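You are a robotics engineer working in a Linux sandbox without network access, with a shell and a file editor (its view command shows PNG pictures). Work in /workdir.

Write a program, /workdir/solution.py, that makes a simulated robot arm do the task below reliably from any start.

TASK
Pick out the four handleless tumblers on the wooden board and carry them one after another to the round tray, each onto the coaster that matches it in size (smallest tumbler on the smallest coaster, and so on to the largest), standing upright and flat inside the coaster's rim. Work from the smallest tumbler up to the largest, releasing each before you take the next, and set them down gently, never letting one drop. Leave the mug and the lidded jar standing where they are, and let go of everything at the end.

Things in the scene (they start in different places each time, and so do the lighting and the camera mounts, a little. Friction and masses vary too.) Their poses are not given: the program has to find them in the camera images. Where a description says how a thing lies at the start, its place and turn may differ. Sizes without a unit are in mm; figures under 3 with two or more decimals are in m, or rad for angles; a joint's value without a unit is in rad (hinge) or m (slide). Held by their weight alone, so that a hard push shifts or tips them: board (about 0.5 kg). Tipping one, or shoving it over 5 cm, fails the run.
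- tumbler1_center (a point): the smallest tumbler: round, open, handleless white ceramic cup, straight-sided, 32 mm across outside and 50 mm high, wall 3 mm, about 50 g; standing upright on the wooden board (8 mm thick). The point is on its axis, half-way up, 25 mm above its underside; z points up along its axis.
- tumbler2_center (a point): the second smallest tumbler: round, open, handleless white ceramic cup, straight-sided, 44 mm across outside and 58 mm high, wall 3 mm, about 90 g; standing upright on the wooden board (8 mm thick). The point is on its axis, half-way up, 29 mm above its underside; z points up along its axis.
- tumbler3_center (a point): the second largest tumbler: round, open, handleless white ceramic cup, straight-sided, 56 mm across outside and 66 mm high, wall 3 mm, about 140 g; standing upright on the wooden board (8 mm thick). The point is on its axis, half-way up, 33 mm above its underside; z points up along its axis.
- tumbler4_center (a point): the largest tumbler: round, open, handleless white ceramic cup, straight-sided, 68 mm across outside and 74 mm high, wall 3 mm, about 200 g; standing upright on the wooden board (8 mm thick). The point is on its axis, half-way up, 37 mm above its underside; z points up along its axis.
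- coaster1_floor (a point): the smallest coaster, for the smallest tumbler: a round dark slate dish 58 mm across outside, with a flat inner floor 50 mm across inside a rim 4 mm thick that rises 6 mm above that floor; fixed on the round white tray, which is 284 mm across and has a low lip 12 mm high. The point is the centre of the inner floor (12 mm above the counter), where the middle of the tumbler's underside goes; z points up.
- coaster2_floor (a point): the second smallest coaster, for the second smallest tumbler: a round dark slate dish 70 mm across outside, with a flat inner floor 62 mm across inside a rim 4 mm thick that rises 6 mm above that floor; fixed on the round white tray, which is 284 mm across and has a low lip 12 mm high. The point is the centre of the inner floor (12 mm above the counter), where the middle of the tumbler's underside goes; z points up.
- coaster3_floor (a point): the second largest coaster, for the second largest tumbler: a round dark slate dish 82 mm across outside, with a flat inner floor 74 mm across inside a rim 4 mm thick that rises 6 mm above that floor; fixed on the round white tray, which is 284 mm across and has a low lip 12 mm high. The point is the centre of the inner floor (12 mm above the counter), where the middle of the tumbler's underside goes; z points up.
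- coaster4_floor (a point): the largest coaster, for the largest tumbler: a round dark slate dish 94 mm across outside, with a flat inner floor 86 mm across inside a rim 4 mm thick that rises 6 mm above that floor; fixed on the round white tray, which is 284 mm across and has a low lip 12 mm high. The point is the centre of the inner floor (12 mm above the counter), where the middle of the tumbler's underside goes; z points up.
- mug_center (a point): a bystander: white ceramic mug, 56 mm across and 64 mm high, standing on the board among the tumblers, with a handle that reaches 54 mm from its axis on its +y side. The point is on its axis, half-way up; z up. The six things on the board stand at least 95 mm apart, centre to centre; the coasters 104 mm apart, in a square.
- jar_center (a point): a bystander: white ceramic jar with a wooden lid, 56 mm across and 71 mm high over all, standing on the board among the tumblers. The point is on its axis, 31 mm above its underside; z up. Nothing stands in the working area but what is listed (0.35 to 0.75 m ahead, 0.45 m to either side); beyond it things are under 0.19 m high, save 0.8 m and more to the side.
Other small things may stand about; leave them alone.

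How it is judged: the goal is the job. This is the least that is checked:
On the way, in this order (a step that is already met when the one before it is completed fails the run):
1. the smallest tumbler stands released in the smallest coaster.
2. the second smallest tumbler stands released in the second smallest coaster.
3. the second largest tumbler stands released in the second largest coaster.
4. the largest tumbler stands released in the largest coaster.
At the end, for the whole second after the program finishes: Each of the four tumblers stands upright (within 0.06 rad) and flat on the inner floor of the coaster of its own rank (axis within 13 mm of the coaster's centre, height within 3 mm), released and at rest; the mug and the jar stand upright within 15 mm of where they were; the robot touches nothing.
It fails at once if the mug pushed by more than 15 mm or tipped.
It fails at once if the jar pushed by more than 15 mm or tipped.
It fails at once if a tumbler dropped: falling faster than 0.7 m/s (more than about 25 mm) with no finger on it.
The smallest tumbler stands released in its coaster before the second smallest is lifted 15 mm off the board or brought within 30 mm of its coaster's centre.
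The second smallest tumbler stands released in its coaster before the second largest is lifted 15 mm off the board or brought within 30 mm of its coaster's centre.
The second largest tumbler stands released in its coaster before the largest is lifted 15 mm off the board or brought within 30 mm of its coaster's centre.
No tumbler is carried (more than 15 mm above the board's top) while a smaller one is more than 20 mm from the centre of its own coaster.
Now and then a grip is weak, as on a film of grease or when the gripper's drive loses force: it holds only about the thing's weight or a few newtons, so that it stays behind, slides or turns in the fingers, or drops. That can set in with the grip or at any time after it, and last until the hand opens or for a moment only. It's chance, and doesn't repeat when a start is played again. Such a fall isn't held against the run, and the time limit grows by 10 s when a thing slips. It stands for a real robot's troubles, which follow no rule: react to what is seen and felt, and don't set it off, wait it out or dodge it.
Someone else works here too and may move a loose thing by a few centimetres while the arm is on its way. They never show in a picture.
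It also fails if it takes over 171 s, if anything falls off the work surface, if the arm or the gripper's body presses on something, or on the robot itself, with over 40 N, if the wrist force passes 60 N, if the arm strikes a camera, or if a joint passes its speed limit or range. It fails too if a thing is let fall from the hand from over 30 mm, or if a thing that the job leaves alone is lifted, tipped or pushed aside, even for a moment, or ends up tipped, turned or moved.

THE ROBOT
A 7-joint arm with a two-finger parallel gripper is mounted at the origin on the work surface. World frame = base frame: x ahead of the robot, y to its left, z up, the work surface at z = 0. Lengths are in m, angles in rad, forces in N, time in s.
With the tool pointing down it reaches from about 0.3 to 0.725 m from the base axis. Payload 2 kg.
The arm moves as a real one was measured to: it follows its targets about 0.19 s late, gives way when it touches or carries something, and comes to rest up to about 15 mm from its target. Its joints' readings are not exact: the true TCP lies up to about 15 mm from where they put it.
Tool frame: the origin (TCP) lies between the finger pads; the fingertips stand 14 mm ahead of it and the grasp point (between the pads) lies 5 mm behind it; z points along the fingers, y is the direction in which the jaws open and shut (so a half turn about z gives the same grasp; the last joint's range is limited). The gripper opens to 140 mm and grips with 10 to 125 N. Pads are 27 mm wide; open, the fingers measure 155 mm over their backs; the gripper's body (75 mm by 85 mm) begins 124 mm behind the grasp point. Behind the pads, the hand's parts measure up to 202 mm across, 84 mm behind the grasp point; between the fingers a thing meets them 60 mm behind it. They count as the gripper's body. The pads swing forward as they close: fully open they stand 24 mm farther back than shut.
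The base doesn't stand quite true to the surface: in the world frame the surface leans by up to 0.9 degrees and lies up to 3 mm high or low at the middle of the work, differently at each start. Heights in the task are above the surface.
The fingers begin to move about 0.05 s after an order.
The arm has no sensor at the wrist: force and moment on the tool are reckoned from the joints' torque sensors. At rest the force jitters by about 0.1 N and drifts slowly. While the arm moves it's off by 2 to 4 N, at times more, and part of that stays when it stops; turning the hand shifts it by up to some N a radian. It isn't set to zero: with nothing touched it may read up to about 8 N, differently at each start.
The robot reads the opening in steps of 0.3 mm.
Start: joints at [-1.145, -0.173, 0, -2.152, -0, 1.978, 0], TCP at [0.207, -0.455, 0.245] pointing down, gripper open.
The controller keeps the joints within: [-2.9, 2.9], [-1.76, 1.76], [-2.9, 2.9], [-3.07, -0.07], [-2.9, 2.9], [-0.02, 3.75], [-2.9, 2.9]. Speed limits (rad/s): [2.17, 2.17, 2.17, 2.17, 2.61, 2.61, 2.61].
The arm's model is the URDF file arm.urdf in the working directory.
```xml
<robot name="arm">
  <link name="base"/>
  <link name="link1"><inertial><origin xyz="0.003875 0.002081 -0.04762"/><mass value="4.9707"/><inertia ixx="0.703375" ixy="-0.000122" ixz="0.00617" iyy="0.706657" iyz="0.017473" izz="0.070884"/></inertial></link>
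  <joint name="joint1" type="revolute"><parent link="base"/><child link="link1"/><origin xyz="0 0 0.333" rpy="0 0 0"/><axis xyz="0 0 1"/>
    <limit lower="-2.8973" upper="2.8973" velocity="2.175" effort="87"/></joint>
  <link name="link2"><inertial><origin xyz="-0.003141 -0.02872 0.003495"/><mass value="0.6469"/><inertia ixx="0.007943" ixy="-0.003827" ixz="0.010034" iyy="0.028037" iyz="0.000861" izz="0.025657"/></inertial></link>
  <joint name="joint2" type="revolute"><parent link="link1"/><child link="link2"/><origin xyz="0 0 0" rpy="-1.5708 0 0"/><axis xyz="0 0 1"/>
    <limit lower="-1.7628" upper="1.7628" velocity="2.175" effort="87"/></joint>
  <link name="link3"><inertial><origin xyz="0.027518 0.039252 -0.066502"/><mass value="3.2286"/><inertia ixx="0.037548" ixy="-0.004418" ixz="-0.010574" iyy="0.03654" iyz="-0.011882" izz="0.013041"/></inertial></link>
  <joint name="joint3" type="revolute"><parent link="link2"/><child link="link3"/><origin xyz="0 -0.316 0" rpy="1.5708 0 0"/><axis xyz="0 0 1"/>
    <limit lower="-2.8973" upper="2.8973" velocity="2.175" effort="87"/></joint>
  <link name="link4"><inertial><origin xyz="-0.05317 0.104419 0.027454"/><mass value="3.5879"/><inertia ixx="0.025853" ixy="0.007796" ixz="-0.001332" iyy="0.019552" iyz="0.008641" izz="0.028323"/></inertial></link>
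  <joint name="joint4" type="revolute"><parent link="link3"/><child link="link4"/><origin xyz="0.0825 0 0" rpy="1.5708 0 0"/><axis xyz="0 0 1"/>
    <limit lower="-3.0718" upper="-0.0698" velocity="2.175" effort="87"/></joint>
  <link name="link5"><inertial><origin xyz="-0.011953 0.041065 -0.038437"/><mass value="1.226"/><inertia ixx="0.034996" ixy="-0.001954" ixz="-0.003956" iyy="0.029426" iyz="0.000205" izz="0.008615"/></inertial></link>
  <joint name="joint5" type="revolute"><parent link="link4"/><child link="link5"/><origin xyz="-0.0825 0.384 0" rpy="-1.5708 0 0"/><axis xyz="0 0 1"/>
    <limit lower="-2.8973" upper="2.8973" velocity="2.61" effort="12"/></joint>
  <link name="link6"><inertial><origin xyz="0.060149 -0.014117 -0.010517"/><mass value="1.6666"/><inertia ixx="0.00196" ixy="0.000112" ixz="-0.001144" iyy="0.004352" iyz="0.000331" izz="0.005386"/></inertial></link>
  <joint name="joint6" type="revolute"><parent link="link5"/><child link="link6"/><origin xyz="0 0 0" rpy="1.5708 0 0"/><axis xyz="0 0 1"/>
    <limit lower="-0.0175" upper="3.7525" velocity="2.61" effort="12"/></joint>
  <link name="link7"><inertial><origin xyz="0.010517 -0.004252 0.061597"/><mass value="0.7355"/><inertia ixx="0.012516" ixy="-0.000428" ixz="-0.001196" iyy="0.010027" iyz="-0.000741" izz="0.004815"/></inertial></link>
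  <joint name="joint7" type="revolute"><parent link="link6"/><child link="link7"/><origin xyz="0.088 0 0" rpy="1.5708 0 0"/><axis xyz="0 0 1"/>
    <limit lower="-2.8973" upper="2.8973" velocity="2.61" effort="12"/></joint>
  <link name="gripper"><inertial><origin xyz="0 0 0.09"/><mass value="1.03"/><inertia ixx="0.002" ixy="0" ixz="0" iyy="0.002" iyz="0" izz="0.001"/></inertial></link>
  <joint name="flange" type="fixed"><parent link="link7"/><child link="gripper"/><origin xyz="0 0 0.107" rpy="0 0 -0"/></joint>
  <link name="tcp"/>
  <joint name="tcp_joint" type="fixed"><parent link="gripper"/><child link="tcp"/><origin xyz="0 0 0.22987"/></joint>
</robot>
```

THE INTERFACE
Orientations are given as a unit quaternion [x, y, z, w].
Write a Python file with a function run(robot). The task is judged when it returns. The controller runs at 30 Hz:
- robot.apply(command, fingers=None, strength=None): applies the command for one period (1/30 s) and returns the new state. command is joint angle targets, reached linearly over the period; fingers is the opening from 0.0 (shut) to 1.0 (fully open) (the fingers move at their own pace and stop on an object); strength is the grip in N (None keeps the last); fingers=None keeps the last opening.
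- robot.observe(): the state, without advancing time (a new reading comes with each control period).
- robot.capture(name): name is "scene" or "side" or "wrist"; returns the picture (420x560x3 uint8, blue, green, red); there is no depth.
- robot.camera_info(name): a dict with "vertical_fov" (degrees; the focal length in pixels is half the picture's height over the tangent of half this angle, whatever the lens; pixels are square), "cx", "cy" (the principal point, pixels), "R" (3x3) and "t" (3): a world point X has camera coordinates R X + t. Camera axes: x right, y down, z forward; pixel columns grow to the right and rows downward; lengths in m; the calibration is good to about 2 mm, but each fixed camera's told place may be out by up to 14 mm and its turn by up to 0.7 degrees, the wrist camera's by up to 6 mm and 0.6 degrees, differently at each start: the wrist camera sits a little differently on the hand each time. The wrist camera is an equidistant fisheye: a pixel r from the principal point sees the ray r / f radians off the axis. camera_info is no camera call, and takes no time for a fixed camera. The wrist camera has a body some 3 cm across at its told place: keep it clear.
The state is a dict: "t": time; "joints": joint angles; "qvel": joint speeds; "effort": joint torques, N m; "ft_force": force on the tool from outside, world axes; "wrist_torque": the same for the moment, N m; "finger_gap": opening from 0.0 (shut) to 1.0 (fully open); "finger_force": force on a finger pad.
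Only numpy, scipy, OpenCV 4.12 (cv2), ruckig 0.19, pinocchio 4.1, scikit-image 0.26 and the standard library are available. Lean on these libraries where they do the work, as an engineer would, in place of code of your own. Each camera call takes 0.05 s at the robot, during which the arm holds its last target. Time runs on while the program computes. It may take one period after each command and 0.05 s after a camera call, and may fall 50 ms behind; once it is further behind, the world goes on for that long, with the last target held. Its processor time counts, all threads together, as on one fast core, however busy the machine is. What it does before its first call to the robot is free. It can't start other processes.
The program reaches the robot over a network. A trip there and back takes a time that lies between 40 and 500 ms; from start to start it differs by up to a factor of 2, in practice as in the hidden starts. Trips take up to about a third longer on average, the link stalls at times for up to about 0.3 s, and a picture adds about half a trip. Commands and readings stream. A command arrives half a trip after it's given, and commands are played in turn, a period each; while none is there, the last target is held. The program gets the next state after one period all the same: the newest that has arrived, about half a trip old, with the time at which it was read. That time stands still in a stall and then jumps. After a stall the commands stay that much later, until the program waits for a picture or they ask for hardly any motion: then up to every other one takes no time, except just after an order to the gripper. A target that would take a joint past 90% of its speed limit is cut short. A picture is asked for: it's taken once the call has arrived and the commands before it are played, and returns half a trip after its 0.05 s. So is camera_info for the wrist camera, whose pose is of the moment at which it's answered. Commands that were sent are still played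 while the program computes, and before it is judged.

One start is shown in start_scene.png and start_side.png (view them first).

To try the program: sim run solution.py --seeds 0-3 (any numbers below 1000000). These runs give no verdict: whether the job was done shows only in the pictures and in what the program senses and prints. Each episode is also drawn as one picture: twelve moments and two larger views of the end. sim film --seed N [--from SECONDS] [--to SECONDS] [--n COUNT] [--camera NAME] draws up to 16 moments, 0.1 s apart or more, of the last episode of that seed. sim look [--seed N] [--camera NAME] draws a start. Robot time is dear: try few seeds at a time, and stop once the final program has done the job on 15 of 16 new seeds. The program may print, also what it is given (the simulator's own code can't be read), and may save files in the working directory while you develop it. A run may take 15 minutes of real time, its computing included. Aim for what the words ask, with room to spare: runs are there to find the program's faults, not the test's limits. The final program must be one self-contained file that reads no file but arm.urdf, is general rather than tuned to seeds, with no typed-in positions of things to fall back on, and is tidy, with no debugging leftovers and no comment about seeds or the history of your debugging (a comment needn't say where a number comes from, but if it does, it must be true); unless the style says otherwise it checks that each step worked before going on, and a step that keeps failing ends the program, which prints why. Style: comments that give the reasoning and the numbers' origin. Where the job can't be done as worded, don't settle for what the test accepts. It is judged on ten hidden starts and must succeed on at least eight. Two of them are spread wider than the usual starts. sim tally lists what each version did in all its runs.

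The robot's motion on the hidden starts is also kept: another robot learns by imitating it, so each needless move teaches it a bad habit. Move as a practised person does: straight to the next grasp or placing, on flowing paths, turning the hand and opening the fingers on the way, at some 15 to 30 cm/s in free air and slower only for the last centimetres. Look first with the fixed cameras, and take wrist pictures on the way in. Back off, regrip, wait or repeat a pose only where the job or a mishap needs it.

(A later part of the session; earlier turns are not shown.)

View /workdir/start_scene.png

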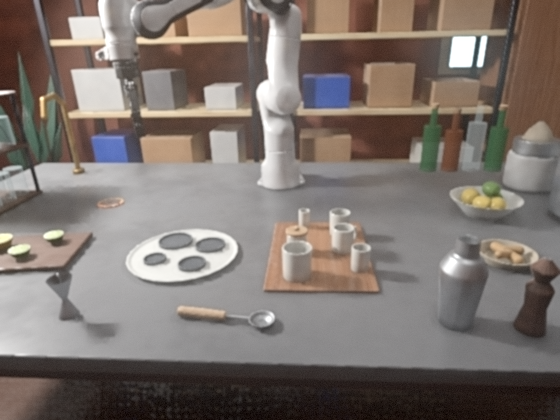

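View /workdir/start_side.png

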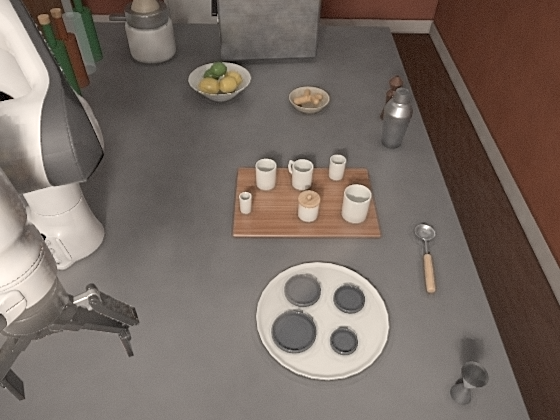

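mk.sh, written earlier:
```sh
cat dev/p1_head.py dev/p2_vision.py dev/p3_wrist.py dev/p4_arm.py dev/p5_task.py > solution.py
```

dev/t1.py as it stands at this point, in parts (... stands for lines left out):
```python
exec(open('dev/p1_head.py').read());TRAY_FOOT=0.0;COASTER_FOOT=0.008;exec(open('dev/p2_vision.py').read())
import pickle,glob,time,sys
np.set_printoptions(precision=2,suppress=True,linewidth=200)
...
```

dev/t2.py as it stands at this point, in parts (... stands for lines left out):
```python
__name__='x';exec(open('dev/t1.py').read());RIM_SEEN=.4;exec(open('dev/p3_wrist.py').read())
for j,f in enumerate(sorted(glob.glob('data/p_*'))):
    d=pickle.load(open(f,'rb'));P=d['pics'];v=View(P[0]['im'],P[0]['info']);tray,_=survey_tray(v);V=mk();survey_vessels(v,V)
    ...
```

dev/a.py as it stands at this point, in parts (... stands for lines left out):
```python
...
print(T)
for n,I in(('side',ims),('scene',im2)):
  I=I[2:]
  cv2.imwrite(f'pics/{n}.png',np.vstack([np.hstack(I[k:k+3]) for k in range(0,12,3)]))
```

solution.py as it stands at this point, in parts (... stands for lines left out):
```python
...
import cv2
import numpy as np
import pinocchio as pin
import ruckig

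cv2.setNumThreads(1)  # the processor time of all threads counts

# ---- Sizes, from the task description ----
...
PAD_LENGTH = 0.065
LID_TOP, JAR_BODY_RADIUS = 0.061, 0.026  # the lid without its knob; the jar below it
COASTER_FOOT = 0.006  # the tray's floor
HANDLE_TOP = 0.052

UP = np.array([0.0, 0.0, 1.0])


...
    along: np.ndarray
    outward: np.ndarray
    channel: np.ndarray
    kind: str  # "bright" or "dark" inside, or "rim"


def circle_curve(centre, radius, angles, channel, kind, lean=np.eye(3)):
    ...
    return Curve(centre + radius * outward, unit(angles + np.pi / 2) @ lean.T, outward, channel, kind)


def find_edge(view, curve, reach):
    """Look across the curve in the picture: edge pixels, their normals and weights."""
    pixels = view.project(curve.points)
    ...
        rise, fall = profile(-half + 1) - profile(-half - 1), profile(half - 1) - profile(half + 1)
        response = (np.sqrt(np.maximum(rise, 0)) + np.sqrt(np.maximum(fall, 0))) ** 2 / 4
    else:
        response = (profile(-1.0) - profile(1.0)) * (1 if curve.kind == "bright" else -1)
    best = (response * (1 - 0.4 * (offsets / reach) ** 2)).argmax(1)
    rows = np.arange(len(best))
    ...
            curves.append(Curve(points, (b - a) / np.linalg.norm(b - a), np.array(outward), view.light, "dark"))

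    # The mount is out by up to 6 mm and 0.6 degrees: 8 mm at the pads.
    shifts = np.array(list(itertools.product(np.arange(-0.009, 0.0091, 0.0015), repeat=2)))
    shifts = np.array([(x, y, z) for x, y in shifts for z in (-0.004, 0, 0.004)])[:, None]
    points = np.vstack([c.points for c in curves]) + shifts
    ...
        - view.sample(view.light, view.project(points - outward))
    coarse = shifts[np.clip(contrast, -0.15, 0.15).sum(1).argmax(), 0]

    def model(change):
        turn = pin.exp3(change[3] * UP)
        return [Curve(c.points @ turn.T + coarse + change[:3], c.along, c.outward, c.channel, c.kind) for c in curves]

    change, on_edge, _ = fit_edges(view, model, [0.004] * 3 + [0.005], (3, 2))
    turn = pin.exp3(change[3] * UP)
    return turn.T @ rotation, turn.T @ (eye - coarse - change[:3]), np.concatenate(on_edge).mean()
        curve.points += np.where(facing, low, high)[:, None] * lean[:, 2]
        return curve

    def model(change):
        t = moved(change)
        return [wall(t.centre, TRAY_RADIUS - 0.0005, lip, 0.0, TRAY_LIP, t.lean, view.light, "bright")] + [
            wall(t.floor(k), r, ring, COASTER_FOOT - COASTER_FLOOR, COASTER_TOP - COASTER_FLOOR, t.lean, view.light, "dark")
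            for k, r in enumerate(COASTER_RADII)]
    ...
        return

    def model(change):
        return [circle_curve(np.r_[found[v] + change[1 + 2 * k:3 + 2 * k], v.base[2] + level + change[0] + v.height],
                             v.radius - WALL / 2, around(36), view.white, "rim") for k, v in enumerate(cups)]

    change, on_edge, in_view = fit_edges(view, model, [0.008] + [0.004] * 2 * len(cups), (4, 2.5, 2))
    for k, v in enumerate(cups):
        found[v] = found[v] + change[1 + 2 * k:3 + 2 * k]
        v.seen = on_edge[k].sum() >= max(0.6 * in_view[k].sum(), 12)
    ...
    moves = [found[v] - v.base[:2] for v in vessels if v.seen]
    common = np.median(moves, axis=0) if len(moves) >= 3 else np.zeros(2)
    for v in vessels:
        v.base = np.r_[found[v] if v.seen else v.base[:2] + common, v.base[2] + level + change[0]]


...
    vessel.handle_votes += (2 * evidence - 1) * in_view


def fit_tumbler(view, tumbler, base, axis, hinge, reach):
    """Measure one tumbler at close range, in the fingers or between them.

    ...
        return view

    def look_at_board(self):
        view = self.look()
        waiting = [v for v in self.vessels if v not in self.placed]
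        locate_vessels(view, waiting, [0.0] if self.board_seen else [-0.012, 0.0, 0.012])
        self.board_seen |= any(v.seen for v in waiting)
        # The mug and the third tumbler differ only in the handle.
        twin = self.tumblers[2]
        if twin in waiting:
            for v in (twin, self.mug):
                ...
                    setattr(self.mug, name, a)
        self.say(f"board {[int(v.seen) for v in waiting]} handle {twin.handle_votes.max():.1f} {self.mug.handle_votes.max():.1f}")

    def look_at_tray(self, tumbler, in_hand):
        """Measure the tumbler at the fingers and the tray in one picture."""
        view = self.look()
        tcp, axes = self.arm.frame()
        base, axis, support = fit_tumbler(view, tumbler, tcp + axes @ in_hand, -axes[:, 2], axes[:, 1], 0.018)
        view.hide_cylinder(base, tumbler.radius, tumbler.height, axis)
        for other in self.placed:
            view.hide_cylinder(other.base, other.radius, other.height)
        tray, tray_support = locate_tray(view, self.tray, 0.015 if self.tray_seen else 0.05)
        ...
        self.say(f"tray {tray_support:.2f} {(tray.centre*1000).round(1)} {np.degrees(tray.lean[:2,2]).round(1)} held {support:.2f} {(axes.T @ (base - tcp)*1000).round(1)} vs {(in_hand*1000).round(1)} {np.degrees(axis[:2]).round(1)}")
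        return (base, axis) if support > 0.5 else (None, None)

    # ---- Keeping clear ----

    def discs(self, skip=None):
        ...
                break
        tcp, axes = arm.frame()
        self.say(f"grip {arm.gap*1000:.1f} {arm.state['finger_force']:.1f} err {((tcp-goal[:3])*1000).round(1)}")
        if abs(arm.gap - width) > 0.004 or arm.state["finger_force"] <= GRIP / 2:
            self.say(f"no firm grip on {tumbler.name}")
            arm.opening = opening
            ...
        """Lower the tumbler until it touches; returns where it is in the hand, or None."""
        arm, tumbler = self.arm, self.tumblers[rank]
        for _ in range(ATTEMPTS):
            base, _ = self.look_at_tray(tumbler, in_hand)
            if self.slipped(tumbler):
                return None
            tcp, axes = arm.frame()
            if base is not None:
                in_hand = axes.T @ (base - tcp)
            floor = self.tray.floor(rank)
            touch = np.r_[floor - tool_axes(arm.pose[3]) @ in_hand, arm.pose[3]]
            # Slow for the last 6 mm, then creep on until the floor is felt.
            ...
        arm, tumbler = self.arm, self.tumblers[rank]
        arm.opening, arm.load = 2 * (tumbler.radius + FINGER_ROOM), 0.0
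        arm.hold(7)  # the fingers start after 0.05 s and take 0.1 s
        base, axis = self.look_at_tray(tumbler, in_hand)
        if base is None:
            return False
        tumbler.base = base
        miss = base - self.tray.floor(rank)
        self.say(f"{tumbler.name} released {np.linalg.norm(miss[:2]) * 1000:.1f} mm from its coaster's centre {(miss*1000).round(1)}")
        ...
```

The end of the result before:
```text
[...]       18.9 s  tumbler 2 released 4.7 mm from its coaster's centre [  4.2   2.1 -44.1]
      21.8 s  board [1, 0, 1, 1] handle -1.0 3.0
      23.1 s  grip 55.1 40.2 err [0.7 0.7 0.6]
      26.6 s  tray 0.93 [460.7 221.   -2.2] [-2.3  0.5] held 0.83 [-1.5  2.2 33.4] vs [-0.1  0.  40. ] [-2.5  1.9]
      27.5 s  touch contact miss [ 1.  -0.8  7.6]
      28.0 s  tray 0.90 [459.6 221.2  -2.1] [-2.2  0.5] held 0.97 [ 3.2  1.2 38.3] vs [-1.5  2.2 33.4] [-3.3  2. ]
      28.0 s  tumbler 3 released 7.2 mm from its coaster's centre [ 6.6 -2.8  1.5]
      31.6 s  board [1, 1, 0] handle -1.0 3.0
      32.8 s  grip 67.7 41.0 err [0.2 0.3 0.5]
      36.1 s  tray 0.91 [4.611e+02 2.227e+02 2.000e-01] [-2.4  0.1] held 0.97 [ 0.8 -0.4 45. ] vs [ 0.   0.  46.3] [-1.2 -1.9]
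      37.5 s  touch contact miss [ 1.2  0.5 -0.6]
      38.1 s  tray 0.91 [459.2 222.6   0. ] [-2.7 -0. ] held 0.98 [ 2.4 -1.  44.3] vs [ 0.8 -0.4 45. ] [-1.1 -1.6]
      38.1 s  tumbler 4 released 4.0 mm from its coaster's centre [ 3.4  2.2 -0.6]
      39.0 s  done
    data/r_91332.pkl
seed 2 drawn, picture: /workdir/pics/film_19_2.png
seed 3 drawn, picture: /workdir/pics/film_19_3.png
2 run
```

```bash
cd /workdir; cat > dev/v.py <<'E'
import pickle,sys,numpy as np,cv2
I=[]
for f in sys.argv[1:]:
    d=pickle.load(open(f,'rb'));W=[p for p in d['pics'] if p['n']=='wrist'][1:]
    I+=[cv2.resize(p['im'][140:360,210:430],None,fx=2,fy=2,interpolation=cv2.INTER_CUBIC) for k,p in enumerate(W) if k%3]
cv2.imwrite('pics/z.png',np.vstack([np.hstack(I[k:k+4]) for k in range(0,len(I),4)]))
E
python dev/v.py data/r_78363.pkl data/r_91332.pkl
```

View /workdir/pics/z.png

View /workdir/pics/film_19_3.png

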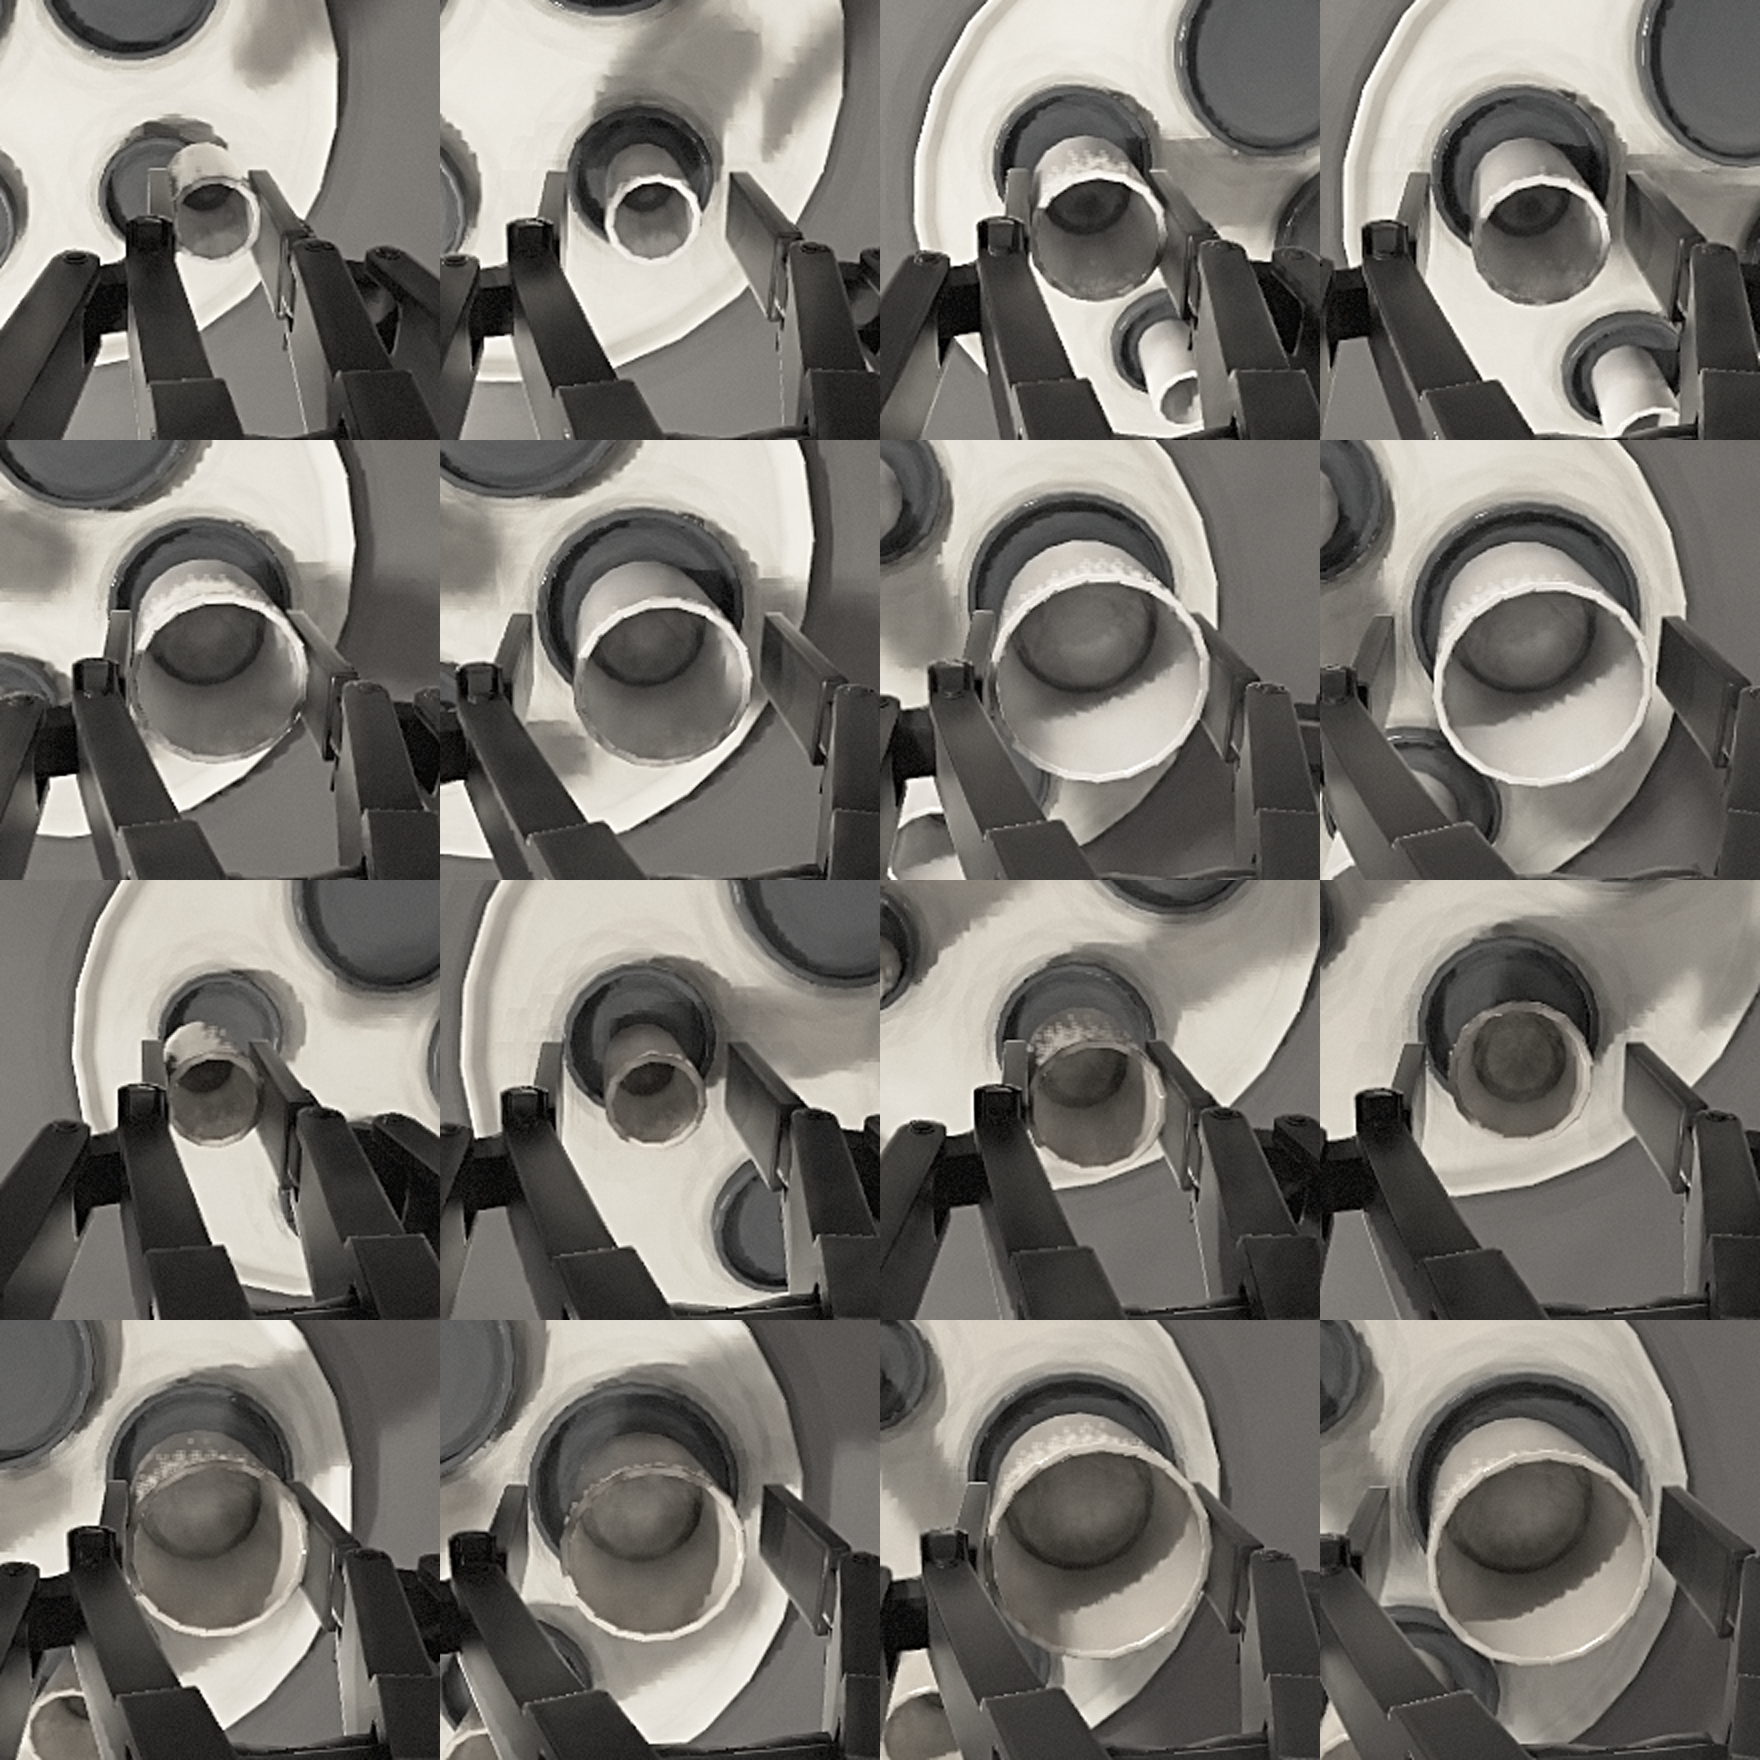

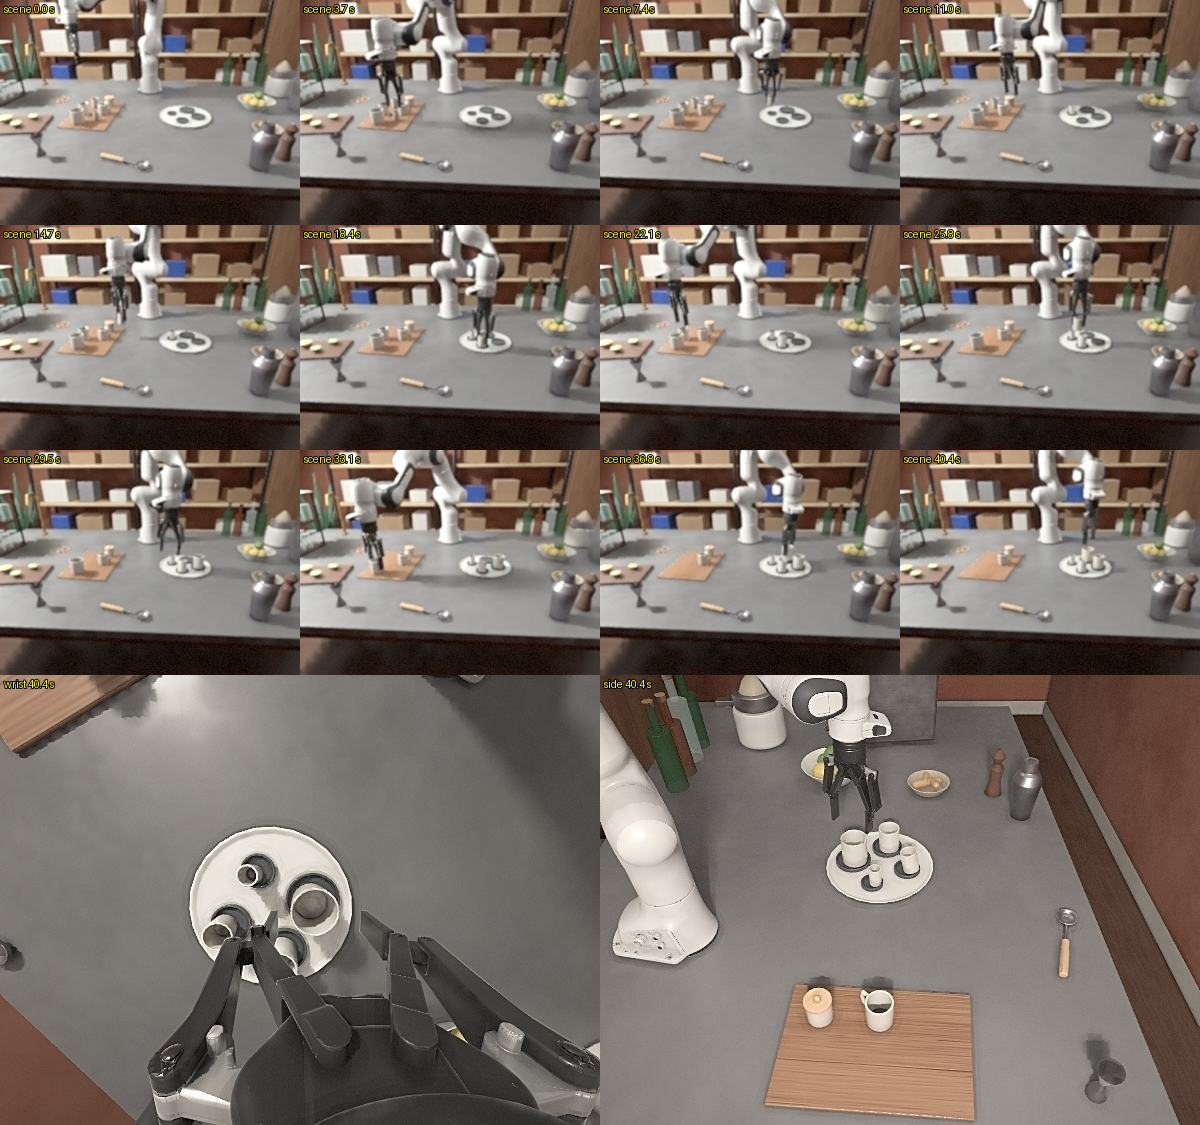

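```bash
cd /workdir; python - <<'E'
s=open('dev/p2_vision.py').read()
s=s.replace('''    kind: str  # "bright" or "dark" inside, or "rim"
''','''    kind: str  # "bright" or "dark" inside, "either" of these, or a cup's "rim"

    def moved(self, turn, shift):
        return Curve(self.points @ turn.T + shift, self.along @ turn.T, self.outward @ turn.T, self.channel, self.kind)

    def signed(self, contrast):
        """Inside-less-outside contrast, positive where it is what the edge should show."""
        return np.abs(contrast) if self.kind == "either" else -contrast if self.kind == "dark" else contrast
''')
s=s.replace('''(profile(-1.0) - profile(1.0)) * (1 if curve.kind == "bright" else -1)''','curve.signed(profile(-1.0) - profile(1.0))')
s=s.replace('''def find_edge(''','''def edge_scores(view, curves, turns, shifts):
    """For each of many poses of a rigid model, the share of its edges that the picture shows."""
    scores = []
    for curve in curves:
        inside, outside = (view.project((curve.points + side * curve.outward) @ turns.swapaxes(-1, -2) + shifts[:, None])
                           for side in (-0.0008, 0.0008))
        contrast = curve.signed(view.sample(curve.channel, inside) - view.sample(curve.channel, outside))
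        scores.append(np.clip(contrast / 0.15, -1, 1) * view.sample(view.clear, inside))
    return np.hstack(scores).mean(1)


def find_edge(''')
a=s.index("    shifts = np.array(list(itertools");b=s.index("    change, on_edge, _ = fit_edges(view, model, [0.004] * 3")
s=s[:a]+'''    sideways = np.linspace(-0.009, 0.009, 15)
    shifts = np.array(list(itertools.product(sideways, sideways, (-0.004, 0, 0.004))))
    coarse = shifts[edge_scores(view, curves, np.eye(3), shifts).argmax()]

    def model(change):
        return [curve.moved(pin.exp3(change[3] * UP), coarse + change[:3]) for curve in curves]

'''+s[b:]
open('dev/p2_vision.py','w').write(s)

s=open('dev/p3_wrist.py').read()
a=s.index("def fit_tumbler")
s=s[:a]+'''def fit_tumbler(view, tumbler, bases, leans, unlikely, spread):
    """Measure a tumbler at the fingers, starting from the best of the poses offered.

    Here it lies in the hand's shadow and its rim need not be bright, so the rim's two
    edges and the foot are matched instead. Returns its base, its lean and its support.
    """
    ring, top = around(40), tumbler.height * UP
    towards_camera = (view.eye - bases[unlikely.argmin()]) @ leans[unlikely.argmin()]
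    foot = np.arctan2(towards_camera[1], towards_camera[0]) + np.linspace(-1, 1, 24)
    radius = tumbler.radius - FACETS
    curves = [circle_curve(top, radius, ring, view.light, "either"),
              circle_curve(top, radius - WALL, ring, view.light, "dark"),
              circle_curve(0 * UP, radius, foot, view.light, "either")]
    best = (edge_scores(view, curves, leans, bases) - unlikely).argmax()

    def pose(change):
        return bases[best] + change[:3], pin.exp3(np.r_[change[3:], 0]) @ leans[best]

    def model(change):
        base, lean = pose(change)
        return [curve.moved(lean, base) for curve in curves]

    change, on_edge, in_view = fit_edges(view, model, spread, (2.5, 2))
    return *pose(change), np.concatenate(on_edge).sum() / max(np.concatenate(in_view).sum(), 50)


def locate_held(view, tumbler, base, axes):
    """A held tumbler can slide down or along the pads, or turn about the line through them."""
    slide, along, turn = np.array(list(itertools.product(
        np.arange(-0.008, 0.0301, 0.002), np.linspace(-0.006, 0.006, 9), np.linspace(-0.4, 0.4, 17)))).T
    leans = Rotation.from_rotvec(turn[:, None] * axes[:, 1]).as_matrix() @ tilt_to(-axes[:, 2])
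    # It turns about where the pads hold it, some 18 mm below the rim.
    pivot = tumbler.height - 0.018
    bases = base + (slide - pivot)[:, None] * axes[:, 2] + along[:, None] * axes[:, 0] - pivot * leans[:, :, 2]
    unlikely = 4 * np.abs(slide) + 8 * np.abs(along) + 0.3 * np.abs(turn)
    return fit_tumbler(view, tumbler, bases, leans, unlikely, [0.001, 0.001, 0.002, 0.02, 0.02])


def locate_released(view, tumbler, floor, lean):
    """A released tumbler stands on the coaster's floor, or leans with one side on its rim."""
    steps = np.linspace(-0.021, 0.021, 29)
    offsets = np.array([(x, y, 0) for x in steps for y in steps])
    distance = np.linalg.norm(offsets, axis=1)
    raised = (distance > COASTER_PLAY) * (COASTER_TOP - COASTER_FLOOR)
    slope = raised / np.maximum(2 * tumbler.radius + COASTER_PLAY - distance, 0.01)
    leans = lean @ Rotation.from_rotvec(np.cross(offsets, UP) * (slope / (distance + 1e-9))[:, None]).as_matrix()
    bases = floor + (offsets + (slope * tumbler.radius)[:, None] * UP) @ lean.T
    return fit_tumbler(view, tumbler, bases, leans, 3 * distance, [0.002, 0.002, 0.001, 0.015, 0.015])

'''
s=s.replace('''    def model(change):
        return [circle_curve(np.r_[found[v] + change[1 + 2 * k:3 + 2 * k], v.base[2] + level + change[0] + v.height],
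                             v.radius - WALL / 2, around(36), view.white, "rim") for k, v in enumerate(cups)]
''','''    # The rims' apparent sizes give the height and the slope of what they stand on.
    def height(v, change):
        return v.base[2] + level + change[0] + change[1:3] @ (v.base[:2] - view.eye[:2])

    def model(change):
        return [circle_curve(np.r_[found[v] + shift, height(v, change) + v.height], v.radius - FACETS - WALL / 2,
                             around(36), view.white, "rim") for v, shift in zip(cups, change[3:].reshape(-1, 2))]
''').replace("[0.008] + [0.004]","[0.006, 0.01, 0.01] + [0.004]").replace("change[1 + 2 * k:3 + 2 * k]","change[3 + 2 * k:5 + 2 * k]").replace("v.base[2] + level + change[0]]","height(v, change)]")
open('dev/p3_wrist.py','w').write(s)
s=open('dev/p1_head.py').read()
s=s.replace("import ruckig\n","import ruckig\nfrom scipy.spatial.transform import Rotation\n").replace("HANDLE_TOP = 0.052\n","HANDLE_TOP = 0.052\nFACETS = 0.0002  # the cups are many-sided, on average this much inside their circle\n")
open('dev/p1_head.py','w').write(s)

s=open('dev/p5_task.py').read()
a=s.index("    def look_at_tray");b=s.index("    # ---- Keeping clear")
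s=s[:a]+'''    def update_tray(self, view):
        for other in self.placed:
            view.hide_cylinder(other.base, other.radius, other.height)
        tray, support = locate_tray(view, self.tray, 0.015 if self.tray_seen else 0.05)
        if support < 0.5:
            raise Failure("the tray does not show in the wrist picture")
        for other in self.placed:
            other.base = other.base + tray.centre - self.tray.centre
        self.tray, self.tray_seen = tray, True
        self.say(f"tray {support:.2f} {(tray.centre*1000).round(1)} {np.degrees(tray.lean[:2,2]).round(1)}")

'''+s[b:]
s=s.replace('''            base, _ = self.look_at_tray(tumbler, in_hand)
            if self.slipped(tumbler):
                return None
            tcp, axes = arm.frame()
            if base is not None:
                in_hand = axes.T @ (base - tcp)
''','''            view = self.look()
            if self.slipped(tumbler):
                return None
            tcp, axes = arm.frame()
            base, lean, support = locate_held(view, tumbler, tcp + axes @ in_hand, axes)
            self.say(f"held {support:.2f} {(axes.T @ (base - tcp)*1000).round(1)} vs {(in_hand*1000).round(1)} {np.degrees((axes.T@lean)[:2,2]).round(1)}")
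            if support > 0.5:
                in_hand = axes.T @ (base - tcp)
            view.hide_cylinder(tcp + axes @ in_hand, tumbler.radius, tumbler.height, lean[:, 2])
            self.update_tray(view)
''')
s=s.replace('''        base, axis = self.look_at_tray(tumbler, in_hand)
        if base is None:
            return False
''','''        view = self.look()
        base, lean, support = locate_released(view, tumbler, self.tray.floor(rank), self.tray.lean)
        self.say(f"released {support:.2f} {np.degrees((self.tray.lean.T@lean)[:2,2]).round(1)}")
        if support < 0.5:
            return False
''').replace("abs(arm.gap - width) > 0.004","abs(arm.gap - width) > 0.0055")
open('dev/p5_task.py','w').write(s)
E
cat > dev/replay.py <<'E'
import sys,types,pickle,numpy as np,cv2,time
mod=types.ModuleType('sol');sys.modules['sol']=mod
exec(compile(open('solution.py').read(),'solution.py','exec'),mod.__dict__)
def circ(im,view,c,r,col,S=1,lean=np.eye(3)):
    cv2.polylines(im,[np.round(((view.project(c+r*mod.unit(mod.around(40))@lean.T)+.5)*S-.5)*16).astype('i4')],True,col,1,cv2.LINE_AA,4)
COL=[(0,0,255),(0,200,0),(255,0,0),(255,0,255),(255,255,0),(0,255,255)]
class Play:
    def __init__(s,d): s.d=d;s.n=0;s.k=0;s.s=d['pics'][0]['a']
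    def observe(s): return s.s
    def camera_info(s,n): return s.d['info'][n]
    def capture(s,n):
        if s.n>=len(s.d['pics']): raise mod.Failure('end of recording')
        p=s.d['pics'][s.n];s.n+=1;s.k=p['k'];s.s=p['b'];s.im=p['im'];return p['im']
    def apply(s,*a):
        lim=s.d['pics'][s.n]['k'] if s.n<len(s.d['pics']) else len(s.d['log'])
        if s.k<lim: s.s=s.d['log'][s.k][2];s.k+=1
        return s.s
I=[];B=[]
ft=mod.fit_tumbler
def f2(view,t,*a):
    t0=time.process_time();r=ft(view,t,*a);im=cv2.resize(P.im,None,fx=2,fy=2,interpolation=cv2.INTER_CUBIC)
    circ(im,view,r[0],t.radius,COL[0],2,r[1]);circ(im,view,r[0]+r[1][:,2]*t.height,t.radius,COL[1],2,r[1]);I.append(im[280:720,420:860]);return r
mod.fit_tumbler=f2
lv=mod.locate_vessels
def l2(view,V,*a):
    r=lv(view,V,*a);im=P.im.copy()
    for v in V: circ(im,view,v.base+v.rim_height*mod.UP,v.radius,(0,220,0) if v.seen else (0,0,255))
    B.append(im[:380,40:520]);return r
mod.locate_vessels=l2
for f in sys.argv[1:]:
    print(f);P=Play(pickle.load(open(f,'rb')));mod.run(P)
for n,L in(('z',I),('b',B)):
    while len(L)%4:L.append(L[0]*0)
    cv2.imwrite(f'pics/{n}.png',np.vstack([np.hstack(L[k:k+4]) for k in range(0,len(L),4)]))
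E
sh dev/mk.sh; OMP_NUM_THREADS=1 python dev/replay.py data/r_78363.pkl data/r_91332.pkl
```

View /workdir/pics/z.png

View /workdir/pics/b.png

```text
data/r_78363.pkl
   0.2 s  survey 0.94 [0.92 0.95 0.94 0.93 0.96 0.67]
   4.1 s  board [1, 1, 1, 1, 0, 0] handle -1.0 0.0
   5.8 s  grip 29.0 39.4 err [ 0.  -2.5 -1.9]
   8.6 s  held 0.93 [-1.5 -0.3 38.9] vs [-2.3 -0.  33.6] [-1.5  0.4]
   8.6 s  tray 0.91 [ 520.9 -235.4   -4.9] [-0.7  1.1]
   9.9 s  touch contact miss [ 1.9 -1.8  0.7]
  10.5 s  released 0.90 [-1.3  0.5]
  10.5 s  tumbler 1 released 3.1 mm from its coaster's centre [ 2.2 -2.2 -0.1]
  13.5 s  board [1, 1, 0, 0, 0] handle 0.0 0.0
  14.9 s  grip 42.9 39.5 err [ 1.3 -0.3 -1.1]
  18.2 s  held 0.90 [-0.8 -0.  25.3] vs [-1.2 -0.  33.5] [-3.4  1.1]
  18.2 s  tray 0.91 [ 520.4 -236.3   -1.8] [-1.2  1.5]
  19.2 s  touch contact miss [4.8 1.4 7.2]
  19.8 s  released 0.82 [-1.2 -1.1]
  19.8 s  tumbler 2 released 6.8 mm from its coaster's centre [ 6.6  1.8 -1.4]
  23.3 s  board [1, 0, 1, 0] handle -1.0 0.0
  24.6 s  grip 55.1 38.7 err [ 0.6 -0.2 -1.2]
  27.5 s  held 0.90 [ 1.6 -1.  39.7] vs [-0.6 -0.  38.2] [-2.8  1.1]
  27.5 s  tray 0.92 [ 521.8 -234.1   -2.4] [-1.  1.]
  28.5 s  touch contact miss [6.8 2.5 1.4]
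  28.5 s  tumbler 3 did not land squarely; lifting it to aim again
  29.0 s  held 0.97 [ 2.4 -1.2 39.9] vs [ 1.6 -1.  39.7] [-2.4  0.1]
  29.0 s  tray 0.93 [ 521.3 -233.4   -2.5] [-1.1  0.9]
  30.9 s  touch None miss [-19.  285.3  69. ]
  30.9 s  tumbler 3 did not land squarely; lifting it to aim again
  32.1 s  held 0.48 [-5.5 -1.  43.5] vs [ 2.4 -1.2 39.9] [5.9 0.4]
Stopped: the tray does not show in the wrist picture
data/r_91332.pkl
   0.2 s  survey 0.96 [0.98 0.99 0.94 0.91 0.97 0.71]
   2.9 s  board [1, 1, 1, 1, 1, 0] handle -1.0 1.0
   4.6 s  grip 30.7 39.1 err [ 1.3  0.  -2.4]
   7.1 s  held 0.93 [ 0.3  0.1 32. ] vs [-1.3  0.  33.1] [-3.7 -0.4]
   7.1 s  tray 0.99 [462.  219.9  -1.2] [-1.7  0.5]
   8.3 s  touch contact miss [ 6.8 -1.  -1. ]
   8.3 s  tumbler 1 did not land squarely; lifting it to aim again
   8.9 s  held 0.94 [ 0.5 -0.7 29. ] vs [ 0.3  0.1 32. ] [-3.9  0.6]
   8.9 s  tray 0.96 [459.9 220.7  -1.3] [-2.5  0.9]
  10.8 s  touch None miss [ -54.5 -318.    70.6]
  10.8 s  tumbler 1 did not land squarely; lifting it to aim again
  11.8 s  held 0.65 [-10.6  -0.1  26. ] vs [ 0.5 -0.7 29. ] [16.8 -0.8]
Stopped: the tray does not show in the wrist picture
```

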